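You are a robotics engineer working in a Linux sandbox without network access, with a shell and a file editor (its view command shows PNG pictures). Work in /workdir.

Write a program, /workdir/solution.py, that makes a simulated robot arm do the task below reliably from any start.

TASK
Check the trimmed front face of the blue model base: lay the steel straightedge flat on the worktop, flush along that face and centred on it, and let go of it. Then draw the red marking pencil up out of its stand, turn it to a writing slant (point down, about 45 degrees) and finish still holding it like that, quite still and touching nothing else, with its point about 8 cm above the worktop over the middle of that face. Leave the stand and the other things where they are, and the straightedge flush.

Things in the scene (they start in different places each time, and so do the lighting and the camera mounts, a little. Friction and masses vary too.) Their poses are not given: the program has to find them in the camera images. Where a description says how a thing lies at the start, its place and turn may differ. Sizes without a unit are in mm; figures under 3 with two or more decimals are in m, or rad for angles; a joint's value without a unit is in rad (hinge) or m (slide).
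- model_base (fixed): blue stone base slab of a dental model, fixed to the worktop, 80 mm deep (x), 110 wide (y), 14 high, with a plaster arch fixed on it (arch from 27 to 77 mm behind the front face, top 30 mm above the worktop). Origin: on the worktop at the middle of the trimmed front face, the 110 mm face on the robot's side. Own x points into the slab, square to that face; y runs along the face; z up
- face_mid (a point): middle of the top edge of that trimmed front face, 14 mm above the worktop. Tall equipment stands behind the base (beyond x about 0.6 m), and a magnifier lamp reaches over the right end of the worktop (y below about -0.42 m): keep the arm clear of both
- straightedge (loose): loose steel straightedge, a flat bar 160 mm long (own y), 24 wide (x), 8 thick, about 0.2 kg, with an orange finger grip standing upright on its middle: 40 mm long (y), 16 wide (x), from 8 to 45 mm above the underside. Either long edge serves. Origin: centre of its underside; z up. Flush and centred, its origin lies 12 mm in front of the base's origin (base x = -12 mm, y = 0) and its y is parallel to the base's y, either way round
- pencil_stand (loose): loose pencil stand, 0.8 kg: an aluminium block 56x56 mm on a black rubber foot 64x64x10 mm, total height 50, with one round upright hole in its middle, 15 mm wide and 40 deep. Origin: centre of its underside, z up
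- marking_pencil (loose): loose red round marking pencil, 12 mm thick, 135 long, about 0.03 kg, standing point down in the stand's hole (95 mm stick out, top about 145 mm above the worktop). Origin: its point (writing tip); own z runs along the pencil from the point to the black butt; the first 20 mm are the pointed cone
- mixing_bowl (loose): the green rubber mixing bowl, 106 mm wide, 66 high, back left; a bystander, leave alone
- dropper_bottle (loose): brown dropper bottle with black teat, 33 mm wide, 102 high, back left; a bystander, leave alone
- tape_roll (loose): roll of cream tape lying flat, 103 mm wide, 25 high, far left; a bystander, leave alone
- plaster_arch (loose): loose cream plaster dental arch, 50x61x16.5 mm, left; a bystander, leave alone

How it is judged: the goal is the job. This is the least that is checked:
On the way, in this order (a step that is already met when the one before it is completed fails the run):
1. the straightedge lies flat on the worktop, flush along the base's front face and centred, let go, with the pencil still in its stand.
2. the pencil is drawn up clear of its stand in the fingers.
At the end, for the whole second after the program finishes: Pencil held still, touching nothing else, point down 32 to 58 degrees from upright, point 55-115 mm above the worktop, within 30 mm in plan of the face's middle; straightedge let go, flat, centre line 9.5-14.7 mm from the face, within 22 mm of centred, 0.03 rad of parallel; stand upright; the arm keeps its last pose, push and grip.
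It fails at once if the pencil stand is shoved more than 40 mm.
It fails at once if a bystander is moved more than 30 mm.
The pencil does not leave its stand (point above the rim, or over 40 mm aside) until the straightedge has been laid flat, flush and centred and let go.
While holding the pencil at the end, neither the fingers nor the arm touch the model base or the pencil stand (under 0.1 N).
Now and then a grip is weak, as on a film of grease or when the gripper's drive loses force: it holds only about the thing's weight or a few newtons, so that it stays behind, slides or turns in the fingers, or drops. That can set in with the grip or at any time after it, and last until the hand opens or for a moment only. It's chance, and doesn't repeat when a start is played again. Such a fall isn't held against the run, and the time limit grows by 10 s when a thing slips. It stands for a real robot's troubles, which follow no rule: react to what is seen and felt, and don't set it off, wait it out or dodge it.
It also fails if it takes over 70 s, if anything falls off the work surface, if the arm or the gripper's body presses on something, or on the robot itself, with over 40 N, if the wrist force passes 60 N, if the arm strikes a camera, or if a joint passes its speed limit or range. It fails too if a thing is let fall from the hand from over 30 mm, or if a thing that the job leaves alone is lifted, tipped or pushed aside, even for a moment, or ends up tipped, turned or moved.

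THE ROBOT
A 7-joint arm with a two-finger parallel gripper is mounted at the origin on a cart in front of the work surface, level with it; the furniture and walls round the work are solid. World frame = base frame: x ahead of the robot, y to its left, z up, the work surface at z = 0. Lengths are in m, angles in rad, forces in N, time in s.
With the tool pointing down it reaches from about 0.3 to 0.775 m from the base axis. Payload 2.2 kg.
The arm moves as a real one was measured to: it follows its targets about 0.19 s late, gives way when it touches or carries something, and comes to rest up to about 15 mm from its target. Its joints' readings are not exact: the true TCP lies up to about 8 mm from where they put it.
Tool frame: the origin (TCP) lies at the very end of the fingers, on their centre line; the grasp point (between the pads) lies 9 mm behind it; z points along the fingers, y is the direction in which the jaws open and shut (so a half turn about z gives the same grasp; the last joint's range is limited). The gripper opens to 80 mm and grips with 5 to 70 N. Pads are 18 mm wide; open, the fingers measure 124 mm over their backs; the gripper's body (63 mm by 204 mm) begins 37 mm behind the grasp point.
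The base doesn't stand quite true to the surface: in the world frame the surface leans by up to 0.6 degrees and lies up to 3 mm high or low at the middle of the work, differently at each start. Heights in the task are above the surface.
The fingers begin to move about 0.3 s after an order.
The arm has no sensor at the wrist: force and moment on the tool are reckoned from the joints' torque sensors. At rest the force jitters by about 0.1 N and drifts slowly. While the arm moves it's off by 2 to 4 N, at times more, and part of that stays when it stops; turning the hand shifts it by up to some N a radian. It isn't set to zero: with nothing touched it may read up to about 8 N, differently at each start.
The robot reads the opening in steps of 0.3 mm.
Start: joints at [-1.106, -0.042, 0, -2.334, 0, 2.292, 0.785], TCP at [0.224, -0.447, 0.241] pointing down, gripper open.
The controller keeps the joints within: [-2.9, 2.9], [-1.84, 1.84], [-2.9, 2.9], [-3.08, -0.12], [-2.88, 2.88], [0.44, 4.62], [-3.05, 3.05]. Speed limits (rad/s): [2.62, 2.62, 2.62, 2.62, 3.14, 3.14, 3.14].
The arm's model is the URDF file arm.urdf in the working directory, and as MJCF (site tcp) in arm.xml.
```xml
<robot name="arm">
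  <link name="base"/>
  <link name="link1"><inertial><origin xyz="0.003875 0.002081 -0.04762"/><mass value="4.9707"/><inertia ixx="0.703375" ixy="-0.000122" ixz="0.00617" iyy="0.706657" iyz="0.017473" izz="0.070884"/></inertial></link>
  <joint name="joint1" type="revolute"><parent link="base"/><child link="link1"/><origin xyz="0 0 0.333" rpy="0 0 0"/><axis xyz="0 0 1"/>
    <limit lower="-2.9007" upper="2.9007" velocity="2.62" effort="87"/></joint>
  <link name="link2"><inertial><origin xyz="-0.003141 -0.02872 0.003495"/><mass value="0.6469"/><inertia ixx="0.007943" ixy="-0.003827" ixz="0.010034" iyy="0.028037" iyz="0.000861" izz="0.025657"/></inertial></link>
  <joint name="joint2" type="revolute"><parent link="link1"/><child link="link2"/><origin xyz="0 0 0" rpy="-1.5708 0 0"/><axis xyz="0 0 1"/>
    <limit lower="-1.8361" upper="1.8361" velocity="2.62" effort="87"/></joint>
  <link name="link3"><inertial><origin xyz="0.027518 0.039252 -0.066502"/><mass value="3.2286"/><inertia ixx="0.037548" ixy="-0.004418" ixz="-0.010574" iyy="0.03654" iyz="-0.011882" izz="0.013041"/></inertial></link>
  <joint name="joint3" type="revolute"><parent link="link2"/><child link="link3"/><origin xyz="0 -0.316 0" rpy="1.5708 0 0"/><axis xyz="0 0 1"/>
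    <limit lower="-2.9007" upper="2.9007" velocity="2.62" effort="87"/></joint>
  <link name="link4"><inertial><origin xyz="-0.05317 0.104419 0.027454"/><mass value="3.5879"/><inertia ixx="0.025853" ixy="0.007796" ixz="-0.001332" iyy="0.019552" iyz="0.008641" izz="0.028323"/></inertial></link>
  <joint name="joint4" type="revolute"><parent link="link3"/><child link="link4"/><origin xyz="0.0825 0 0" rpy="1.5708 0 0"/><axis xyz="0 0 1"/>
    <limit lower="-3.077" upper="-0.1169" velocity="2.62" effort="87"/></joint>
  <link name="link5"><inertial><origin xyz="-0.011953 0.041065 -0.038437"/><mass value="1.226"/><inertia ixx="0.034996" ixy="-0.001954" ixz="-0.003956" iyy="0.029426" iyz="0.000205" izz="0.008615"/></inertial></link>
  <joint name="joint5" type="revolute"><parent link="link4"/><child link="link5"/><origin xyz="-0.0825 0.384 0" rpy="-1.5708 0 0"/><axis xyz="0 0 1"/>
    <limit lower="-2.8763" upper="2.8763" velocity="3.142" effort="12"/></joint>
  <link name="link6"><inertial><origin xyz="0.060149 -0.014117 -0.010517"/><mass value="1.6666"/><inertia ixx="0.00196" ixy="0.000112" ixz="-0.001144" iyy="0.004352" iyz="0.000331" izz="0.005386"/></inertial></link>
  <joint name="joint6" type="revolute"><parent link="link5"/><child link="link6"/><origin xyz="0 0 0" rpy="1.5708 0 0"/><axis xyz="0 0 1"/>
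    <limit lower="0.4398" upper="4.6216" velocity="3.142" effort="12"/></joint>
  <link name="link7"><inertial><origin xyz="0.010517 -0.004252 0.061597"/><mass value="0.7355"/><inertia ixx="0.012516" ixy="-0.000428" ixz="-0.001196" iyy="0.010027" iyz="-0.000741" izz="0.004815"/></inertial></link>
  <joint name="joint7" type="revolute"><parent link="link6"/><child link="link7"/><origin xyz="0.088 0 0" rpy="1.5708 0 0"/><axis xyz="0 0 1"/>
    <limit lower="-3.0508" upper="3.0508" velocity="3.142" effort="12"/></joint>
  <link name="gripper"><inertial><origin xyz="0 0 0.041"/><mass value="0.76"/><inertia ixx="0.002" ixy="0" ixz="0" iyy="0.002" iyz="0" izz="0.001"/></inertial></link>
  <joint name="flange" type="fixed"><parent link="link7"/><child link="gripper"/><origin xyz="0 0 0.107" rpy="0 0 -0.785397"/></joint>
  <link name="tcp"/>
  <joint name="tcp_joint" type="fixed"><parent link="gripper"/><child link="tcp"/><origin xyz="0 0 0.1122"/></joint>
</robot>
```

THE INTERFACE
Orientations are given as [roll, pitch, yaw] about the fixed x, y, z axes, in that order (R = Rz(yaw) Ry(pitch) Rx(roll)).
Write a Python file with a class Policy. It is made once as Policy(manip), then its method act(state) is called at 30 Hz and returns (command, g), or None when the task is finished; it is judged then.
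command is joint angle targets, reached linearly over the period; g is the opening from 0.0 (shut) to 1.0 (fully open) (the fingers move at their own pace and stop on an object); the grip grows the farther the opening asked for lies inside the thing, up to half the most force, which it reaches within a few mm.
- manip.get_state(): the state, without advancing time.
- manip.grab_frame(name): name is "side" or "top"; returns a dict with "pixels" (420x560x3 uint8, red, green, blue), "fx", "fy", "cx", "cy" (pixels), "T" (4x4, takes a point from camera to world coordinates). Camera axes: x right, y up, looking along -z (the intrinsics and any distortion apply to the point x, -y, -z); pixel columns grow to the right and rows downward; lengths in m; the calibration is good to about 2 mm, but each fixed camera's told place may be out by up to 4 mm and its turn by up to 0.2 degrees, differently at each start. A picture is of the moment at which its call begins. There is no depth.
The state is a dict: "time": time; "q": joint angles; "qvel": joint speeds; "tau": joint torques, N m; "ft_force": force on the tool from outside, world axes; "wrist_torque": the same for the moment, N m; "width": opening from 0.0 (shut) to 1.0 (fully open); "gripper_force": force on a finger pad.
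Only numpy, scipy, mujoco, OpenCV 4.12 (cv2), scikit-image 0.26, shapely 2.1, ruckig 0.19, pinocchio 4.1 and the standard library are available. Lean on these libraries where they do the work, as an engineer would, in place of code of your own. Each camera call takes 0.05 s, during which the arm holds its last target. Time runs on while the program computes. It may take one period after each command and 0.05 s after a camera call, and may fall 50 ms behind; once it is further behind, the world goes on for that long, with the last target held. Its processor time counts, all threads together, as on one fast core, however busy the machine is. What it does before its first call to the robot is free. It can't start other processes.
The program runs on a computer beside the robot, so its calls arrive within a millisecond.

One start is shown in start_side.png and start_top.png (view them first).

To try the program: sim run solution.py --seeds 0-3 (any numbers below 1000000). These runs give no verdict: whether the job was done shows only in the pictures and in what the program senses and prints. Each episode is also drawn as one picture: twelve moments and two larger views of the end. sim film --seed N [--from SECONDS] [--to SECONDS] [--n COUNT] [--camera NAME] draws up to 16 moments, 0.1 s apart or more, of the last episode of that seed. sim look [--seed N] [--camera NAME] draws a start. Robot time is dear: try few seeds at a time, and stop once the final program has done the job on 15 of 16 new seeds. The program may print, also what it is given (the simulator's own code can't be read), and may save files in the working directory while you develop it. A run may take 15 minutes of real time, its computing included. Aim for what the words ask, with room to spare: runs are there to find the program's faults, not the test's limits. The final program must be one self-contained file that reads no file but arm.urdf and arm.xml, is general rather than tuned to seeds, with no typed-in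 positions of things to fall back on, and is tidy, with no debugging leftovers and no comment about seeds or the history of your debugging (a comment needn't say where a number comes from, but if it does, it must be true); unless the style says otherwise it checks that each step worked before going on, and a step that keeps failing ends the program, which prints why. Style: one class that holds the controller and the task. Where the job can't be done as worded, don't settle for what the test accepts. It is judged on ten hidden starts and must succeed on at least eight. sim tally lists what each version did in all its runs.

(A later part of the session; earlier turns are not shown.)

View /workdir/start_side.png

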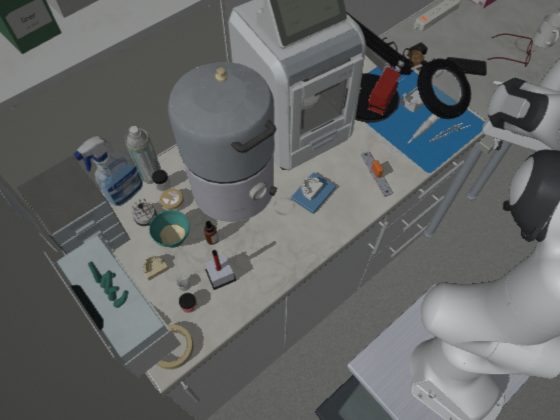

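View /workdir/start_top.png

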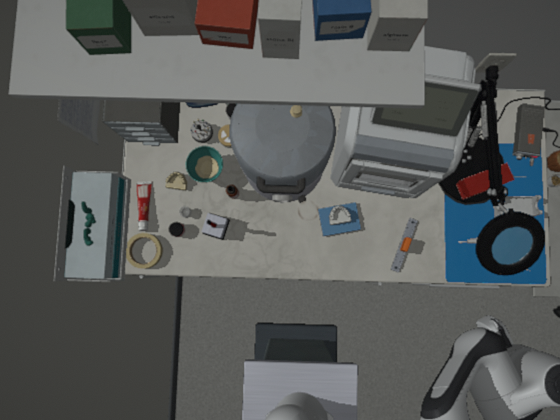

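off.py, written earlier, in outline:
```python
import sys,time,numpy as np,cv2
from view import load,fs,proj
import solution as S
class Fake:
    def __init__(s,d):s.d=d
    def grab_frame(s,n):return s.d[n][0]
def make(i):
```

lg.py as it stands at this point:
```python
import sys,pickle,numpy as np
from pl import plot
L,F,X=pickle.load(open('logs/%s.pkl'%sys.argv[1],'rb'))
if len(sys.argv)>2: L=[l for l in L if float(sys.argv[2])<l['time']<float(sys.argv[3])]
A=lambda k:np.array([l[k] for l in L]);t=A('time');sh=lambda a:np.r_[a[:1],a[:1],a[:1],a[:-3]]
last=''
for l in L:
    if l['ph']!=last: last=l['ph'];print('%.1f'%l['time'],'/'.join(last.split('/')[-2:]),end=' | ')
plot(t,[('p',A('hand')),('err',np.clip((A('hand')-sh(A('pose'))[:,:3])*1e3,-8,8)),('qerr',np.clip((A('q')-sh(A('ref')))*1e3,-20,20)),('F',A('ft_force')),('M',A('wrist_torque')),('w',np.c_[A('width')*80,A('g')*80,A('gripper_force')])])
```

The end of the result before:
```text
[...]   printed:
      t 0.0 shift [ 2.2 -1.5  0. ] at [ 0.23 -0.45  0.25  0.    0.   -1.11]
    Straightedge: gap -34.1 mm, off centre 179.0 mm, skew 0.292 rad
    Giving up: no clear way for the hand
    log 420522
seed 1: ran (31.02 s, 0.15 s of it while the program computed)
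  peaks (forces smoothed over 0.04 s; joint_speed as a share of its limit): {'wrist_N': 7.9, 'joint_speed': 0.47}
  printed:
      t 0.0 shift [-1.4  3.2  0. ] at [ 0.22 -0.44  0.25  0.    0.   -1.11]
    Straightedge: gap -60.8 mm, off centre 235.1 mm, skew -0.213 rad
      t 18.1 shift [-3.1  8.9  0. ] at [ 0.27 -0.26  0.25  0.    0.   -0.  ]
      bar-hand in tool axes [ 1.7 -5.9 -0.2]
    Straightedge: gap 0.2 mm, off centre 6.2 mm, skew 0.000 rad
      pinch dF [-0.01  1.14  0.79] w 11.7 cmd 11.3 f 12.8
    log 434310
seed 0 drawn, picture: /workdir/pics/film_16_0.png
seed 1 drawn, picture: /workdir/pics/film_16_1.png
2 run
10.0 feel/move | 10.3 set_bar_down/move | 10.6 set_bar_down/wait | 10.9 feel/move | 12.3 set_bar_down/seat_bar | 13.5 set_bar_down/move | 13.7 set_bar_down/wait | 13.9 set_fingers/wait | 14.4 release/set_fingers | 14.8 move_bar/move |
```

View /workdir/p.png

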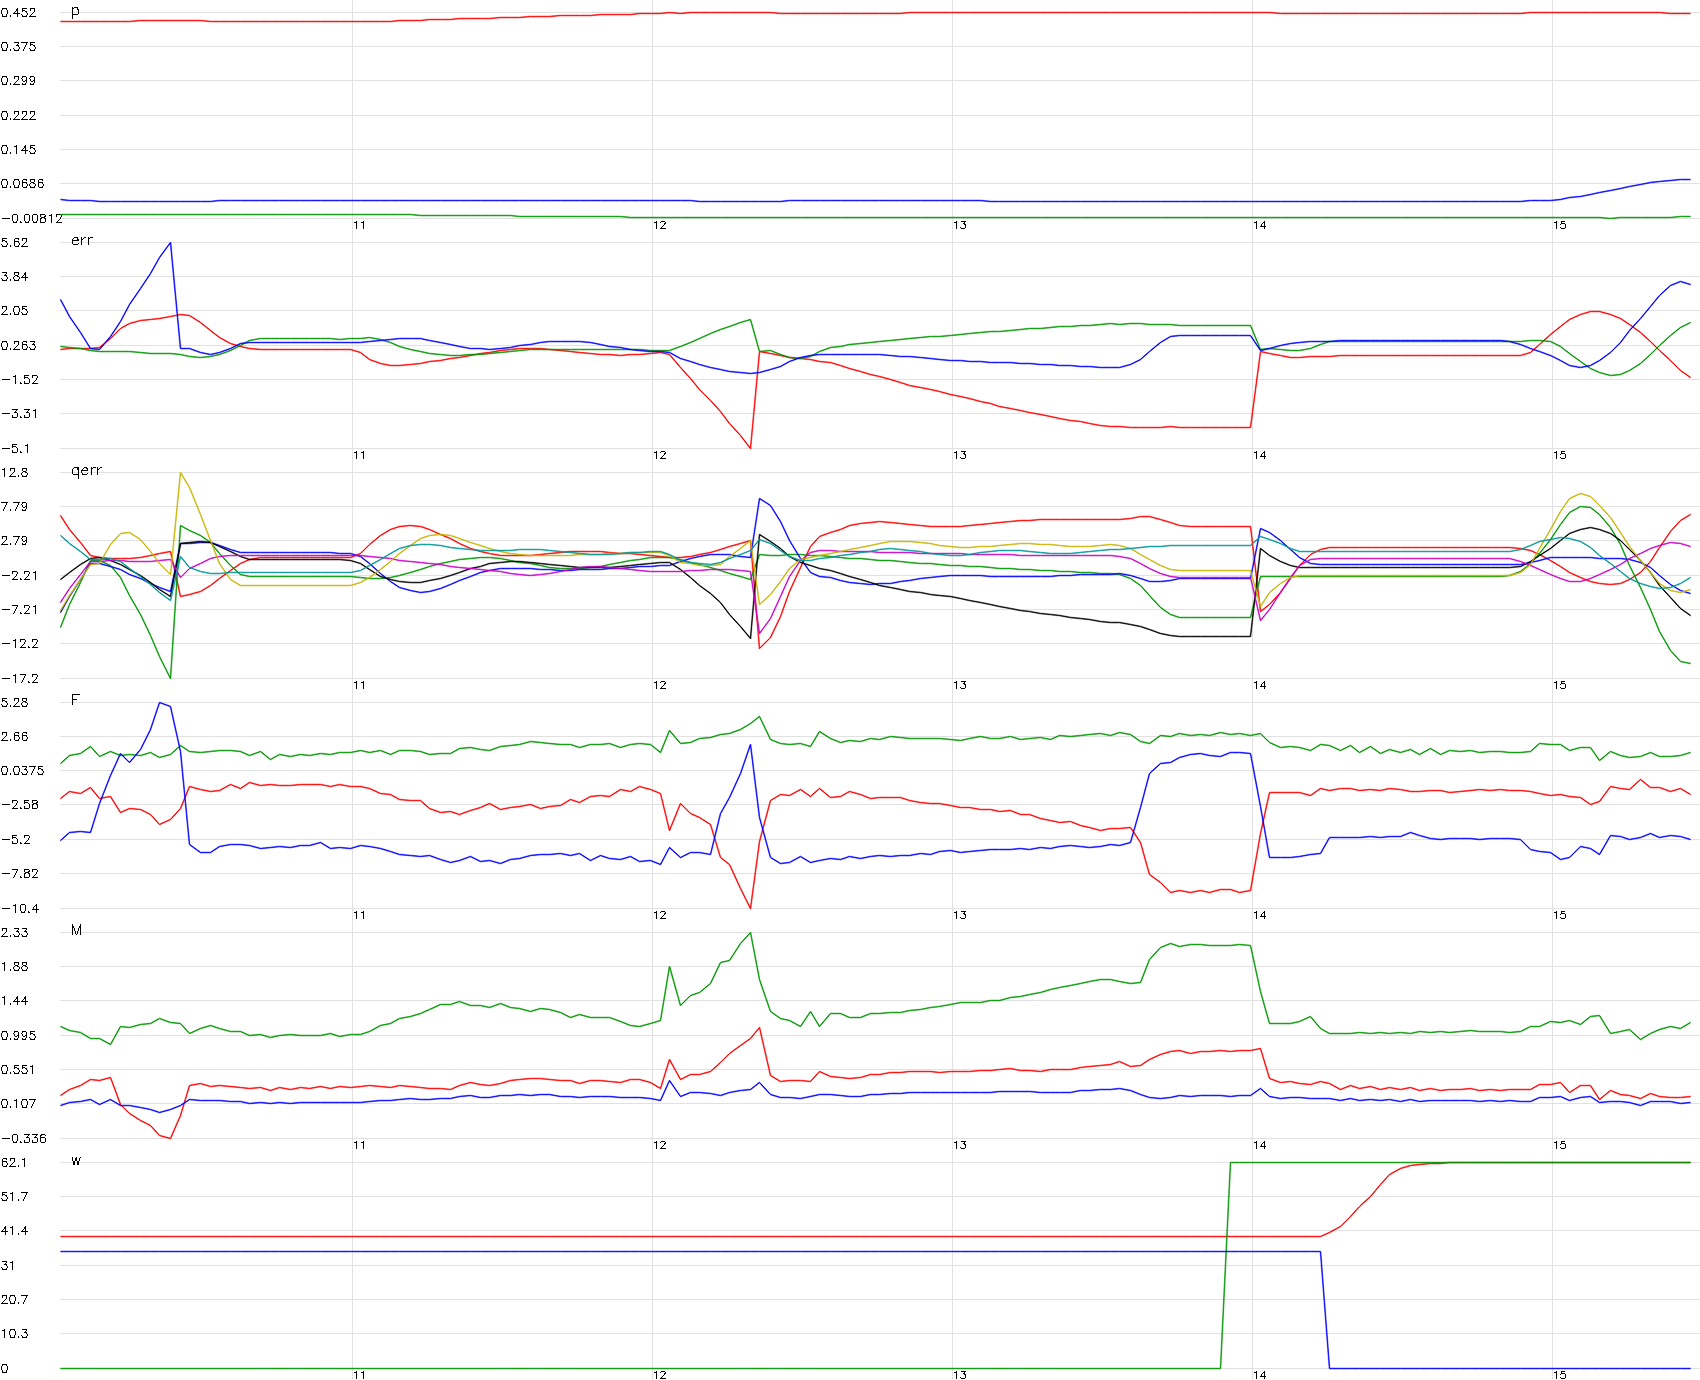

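```bash
cd /workdir; python3 -c "
from off import *
import pickle
L,F,X=pickle.load(open('logs/420522.pkl','rb'))
p=make(0);p.survey();p.pose=L[-1]['pose'];q=L[-1]['ref'];print(p.pose,q)
for z in np.linspace(0,.124,9):
    q=p.inverse(S.moved(p.pose,[0,0,z]),q);print(q, np.linalg.svd(p.jacobian(p.forward(q)[0]))[1][-1])
print(np.array([l['ref'] for l in L[::20]]))
"; python3 lg.py 434310 17 40
```

View /workdir/p.png

View /workdir/pics/film_16_1.png

```text
[ 0.45   -0.0068  0.0742  0.     -0.3    -0.3171] [ 0.4437  0.2866 -0.4341 -2.7169 -0.1268  3.2613  1.2728]
[ 0.4437  0.2866 -0.4342 -2.7169 -0.1268  3.2613  1.2728] 0.09352035040468312
[ 0.5165  0.2329 -0.5025 -2.7292 -0.1005  3.2166  1.2451] 0.07151221705564792
[ 0.6322  0.182  -0.6188 -2.7385 -0.0974  3.17    1.2365] 0.05214524874280723
[ 0.7751  0.13   -0.7817 -2.7432 -0.1819  3.1202  1.2946] 0.0386761551752329
[ 0.8517  0.063  -0.9021 -2.737  -0.385   3.0592  1.4397] 0.03662764799409973
[ 0.4833 -0.0109 -0.5597 -2.7275 -0.527   2.9899  1.5361] 0.08414232570827565
[ 0.4058 -0.0659 -0.4776 -2.7283 -0.5165  2.9357  1.5197] 0.10810840550888172
[ 0.35   -0.1164 -0.4133 -2.728  -0.4886  2.8844  1.4921] 0.1311308322422756
[ 0.307  -0.1633 -0.3607 -2.7255 -0.4553  2.8346  1.4619] 0.15319759861739168
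[[-1.1061 -0.0424  0.0001 -2.3376 -0.      2.2952  0.7854]
 [-0.9426 -0.2455  0.1041 -2.6091  0.0345  2.4264  0.8025]
 [-0.4717 -0.2906  0.2945 -2.7446  0.071   2.6382  1.0037]
 [-0.0786  0.0737  0.3126 -2.435  -0.2958  2.7654  1.3498]
 [ 0.0258  0.1649  0.2378 -2.3781 -0.3754  2.8061  1.4059]
 [ 0.3048  0.4603 -0.0837 -2.3287 -0.5554  3.0665  1.596 ]
 [ 0.3208  0.4801 -0.1004 -2.3231 -0.5546  3.0821  1.6001]
 [ 0.3749  0.5564 -0.1546 -2.3001 -0.5381  3.1397  1.6056]
 [ 0.3768  0.5595 -0.1564 -2.2991 -0.5371  3.1419  1.6055]
 [ 0.3714  0.5439 -0.1496 -2.3054 -0.5298  3.1318  1.5959]
 [ 0.332   0.4283 -0.1003 -2.3492 -0.4708  3.0552  1.5254]
 [ 0.5275  0.2885 -0.5001 -2.691  -0.4386  3.241   1.5538]
 [ 0.5377  0.3029 -0.5569 -2.7574 -0.3543  3.312   1.4861]
 [ 0.5116  0.339  -0.5232 -2.7498 -0.3289  3.3404  1.4731]
 [ 0.4708  0.4019 -0.4695 -2.734  -0.2856  3.3877  1.4503]
 [ 0.4353  0.4644 -0.4217 -2.7152 -0.2452  3.4317  1.4287]
 [ 0.4398  0.4389 -0.4258 -2.7235 -0.2351  3.4146  1.4146]
 [ 0.3939  0.4455 -0.3934 -2.688  -0.2317  3.3912  1.3959]
 [ 0.3668  0.4493 -0.3712 -2.6683 -0.2195  3.378   1.3766]
 [ 0.3581  0.4507 -0.3651 -2.6617 -0.2193  3.3739  1.3724]
 [ 0.3499  0.4576 -0.3578 -2.6549 -0.2161  3.3747  1.3683]
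 [ 0.3619  0.4532 -0.3643 -2.6674 -0.209   3.3813  1.3666]
 [ 0.3659  0.433  -0.3671 -2.6743 -0.1995  3.3679  1.3549]]
17.0 follow/move | 18.1 step_back_and_look/wait | 18.1 follow/move | 20.4 draw_pencil/wait | 20.6 feel/move | 22.0 settle/wait | 22.2 draw_pencil/settle | 23.1 pinch/pinch | 24.6 pinch/wait | 25.1 feel/move | 26.9 draw_pencil/move | 27.6 follow/move | 29.0 settle/wait | 29.2 present_pencil/wait |
```

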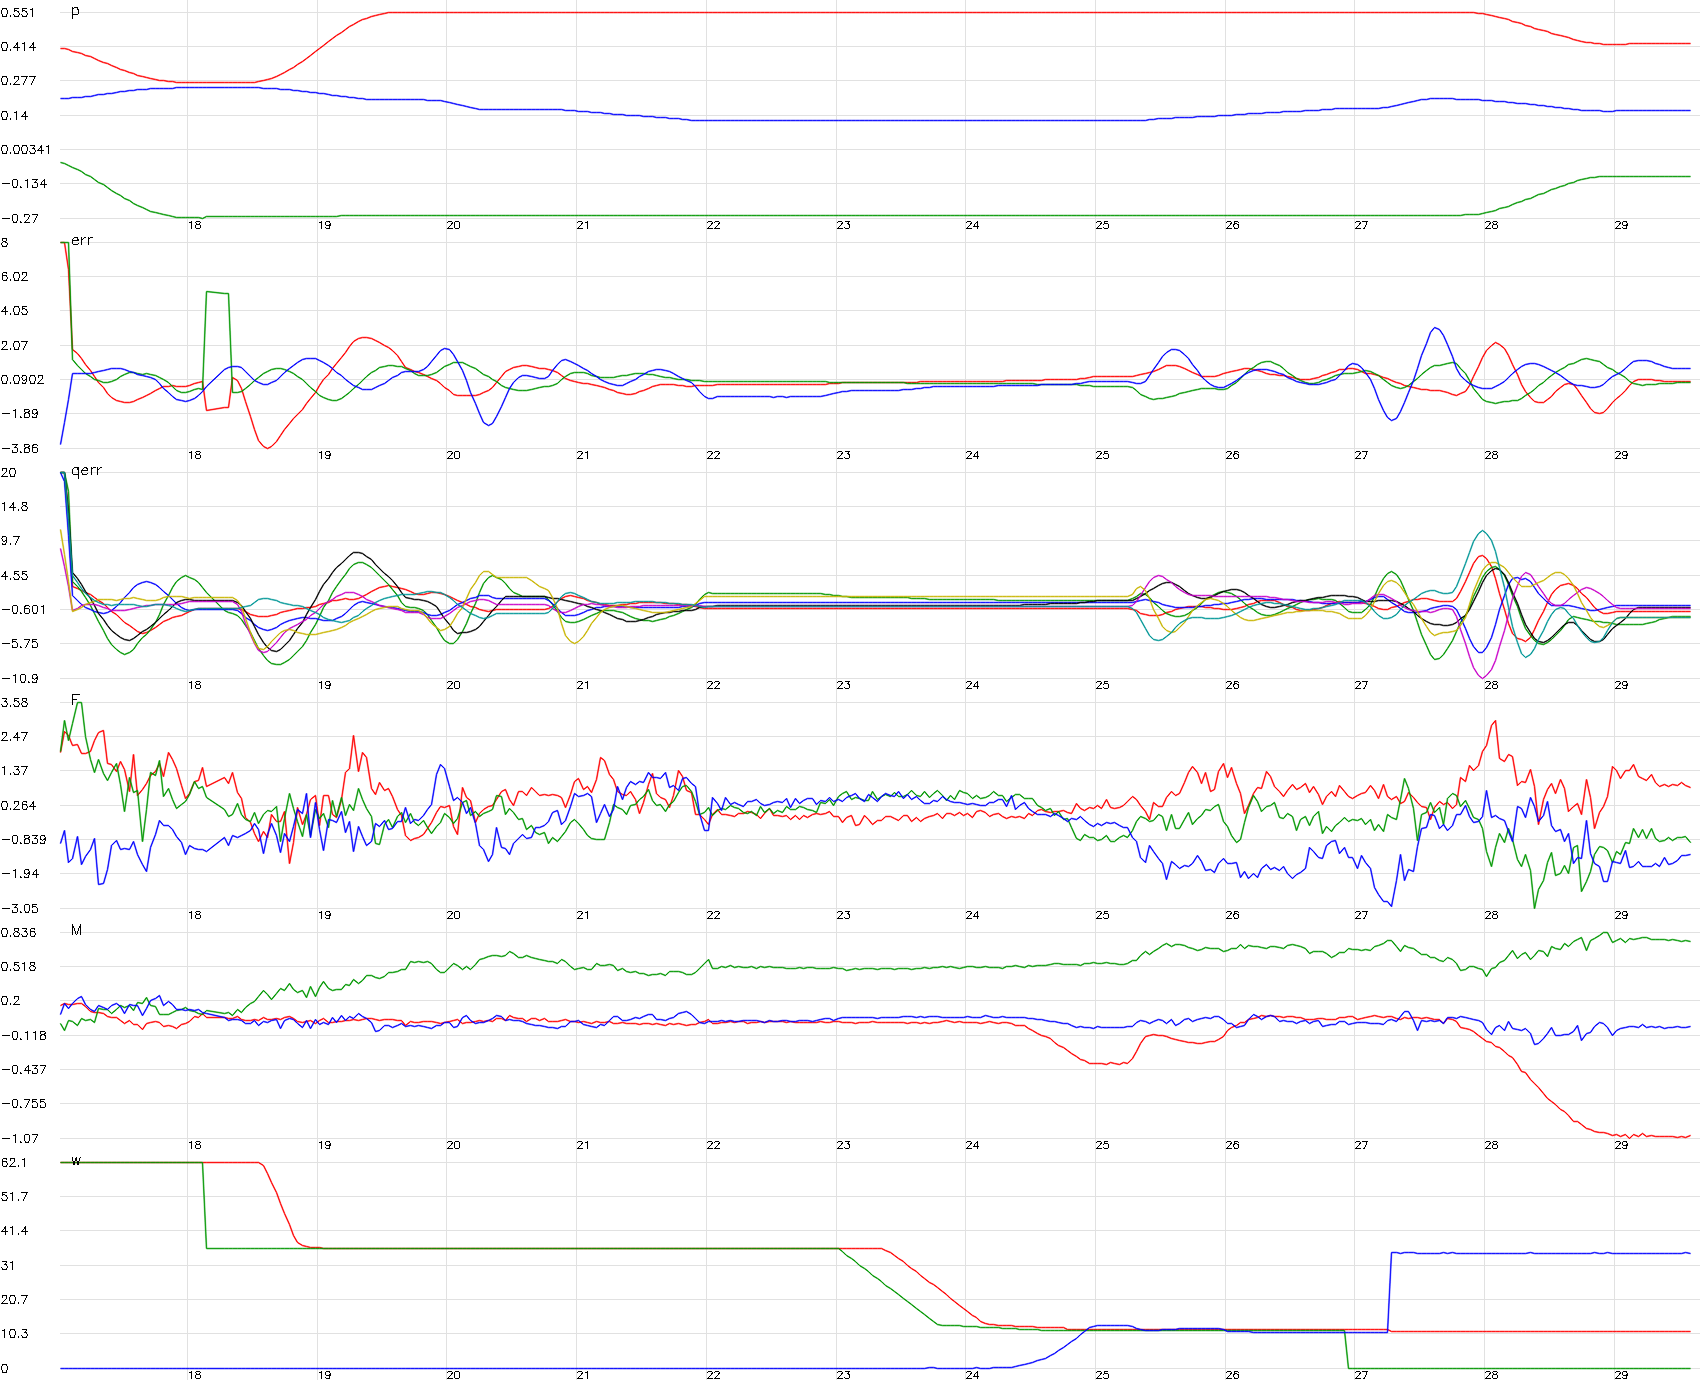

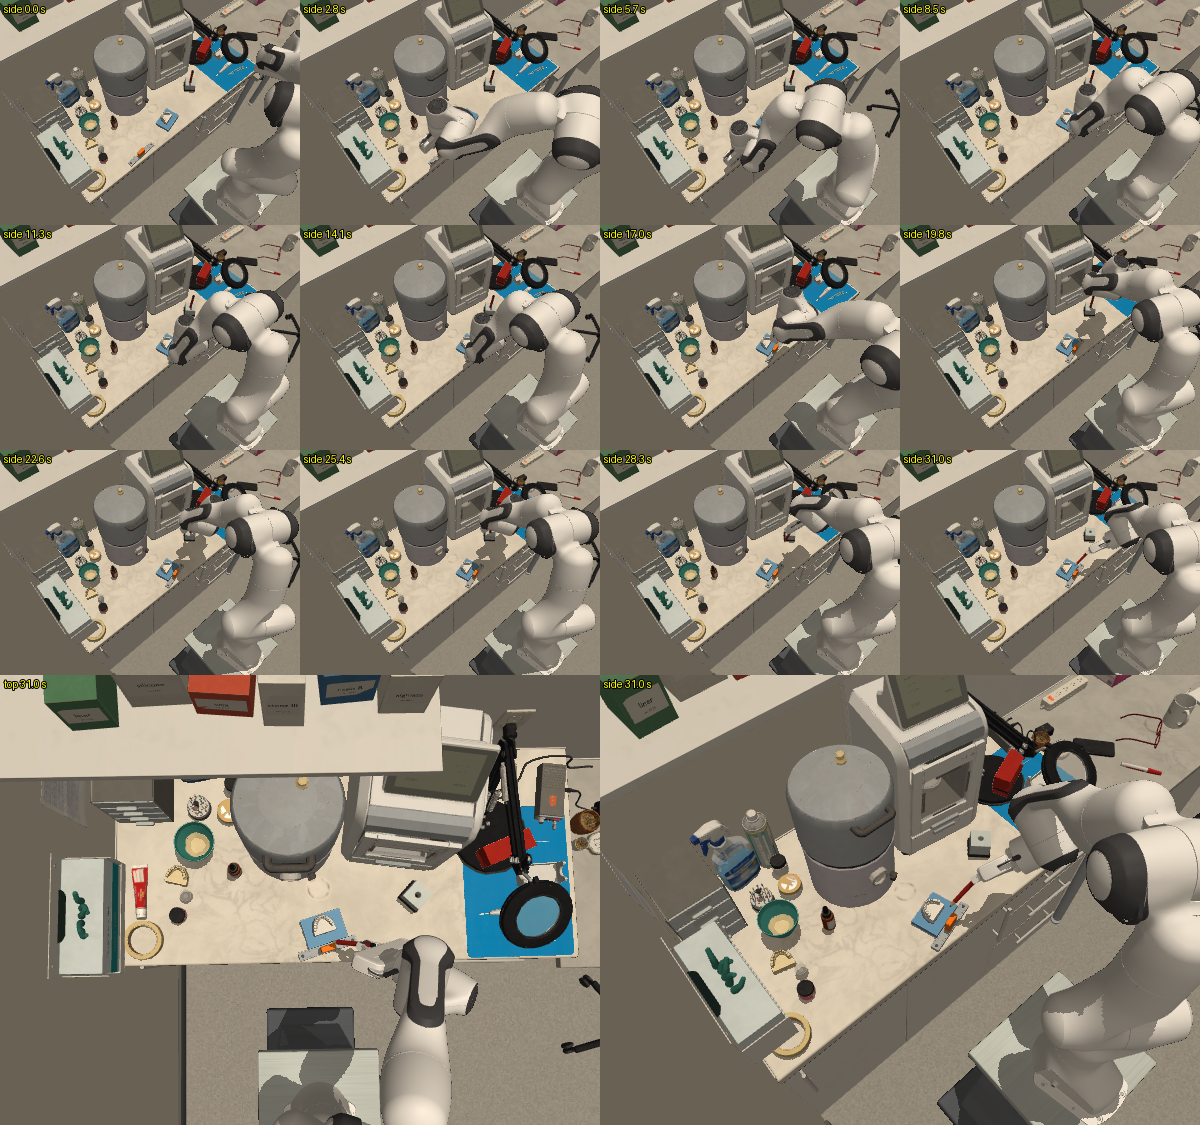

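```bash
cd /workdir; cat > endv.py <<'E'
import sys,pickle,numpy as np,cv2,solution as S
from off import *
ims=[]
for a in sys.argv[1:]:
  L,F,X=pickle.load(open('logs/%s.pkl'%a,'rb'))
  for f in F[-2:]:
    p=S.Policy(None);p.state=f['st'];p.shift=f['shift'];pt,ax=p.hand()
    if f['name']=='side':f['T'][:3,3]+=X['side_correction']
    u,v=proj(f,X['face']+[0,-.02,.09]).astype(int);im=cv2.resize(f['pixels'][v-35:v+35,u-35:u+35],None,fx=6,fy=6,interpolation=cv2.INTER_NEAREST)
    pen=f['pencil']
    for x in (proj(f,pt+(pen.point+np.array([0,.02,.108])[:,None]*pen.axis)@ax.T)-[u-35,v-35]+.5)*6:cv2.circle(im,tuple(x.astype(int)),2,(0,255,0),-1)
    ims.append(im)
while len(ims)%4:ims.append(im*0)
cv2.imwrite('z.png',np.vstack([np.hstack(ims[i:i+4]) for i in range(0,len(ims),4)])[...,::-1])
E
python3 endv.py 434310
```

View /workdir/z.png

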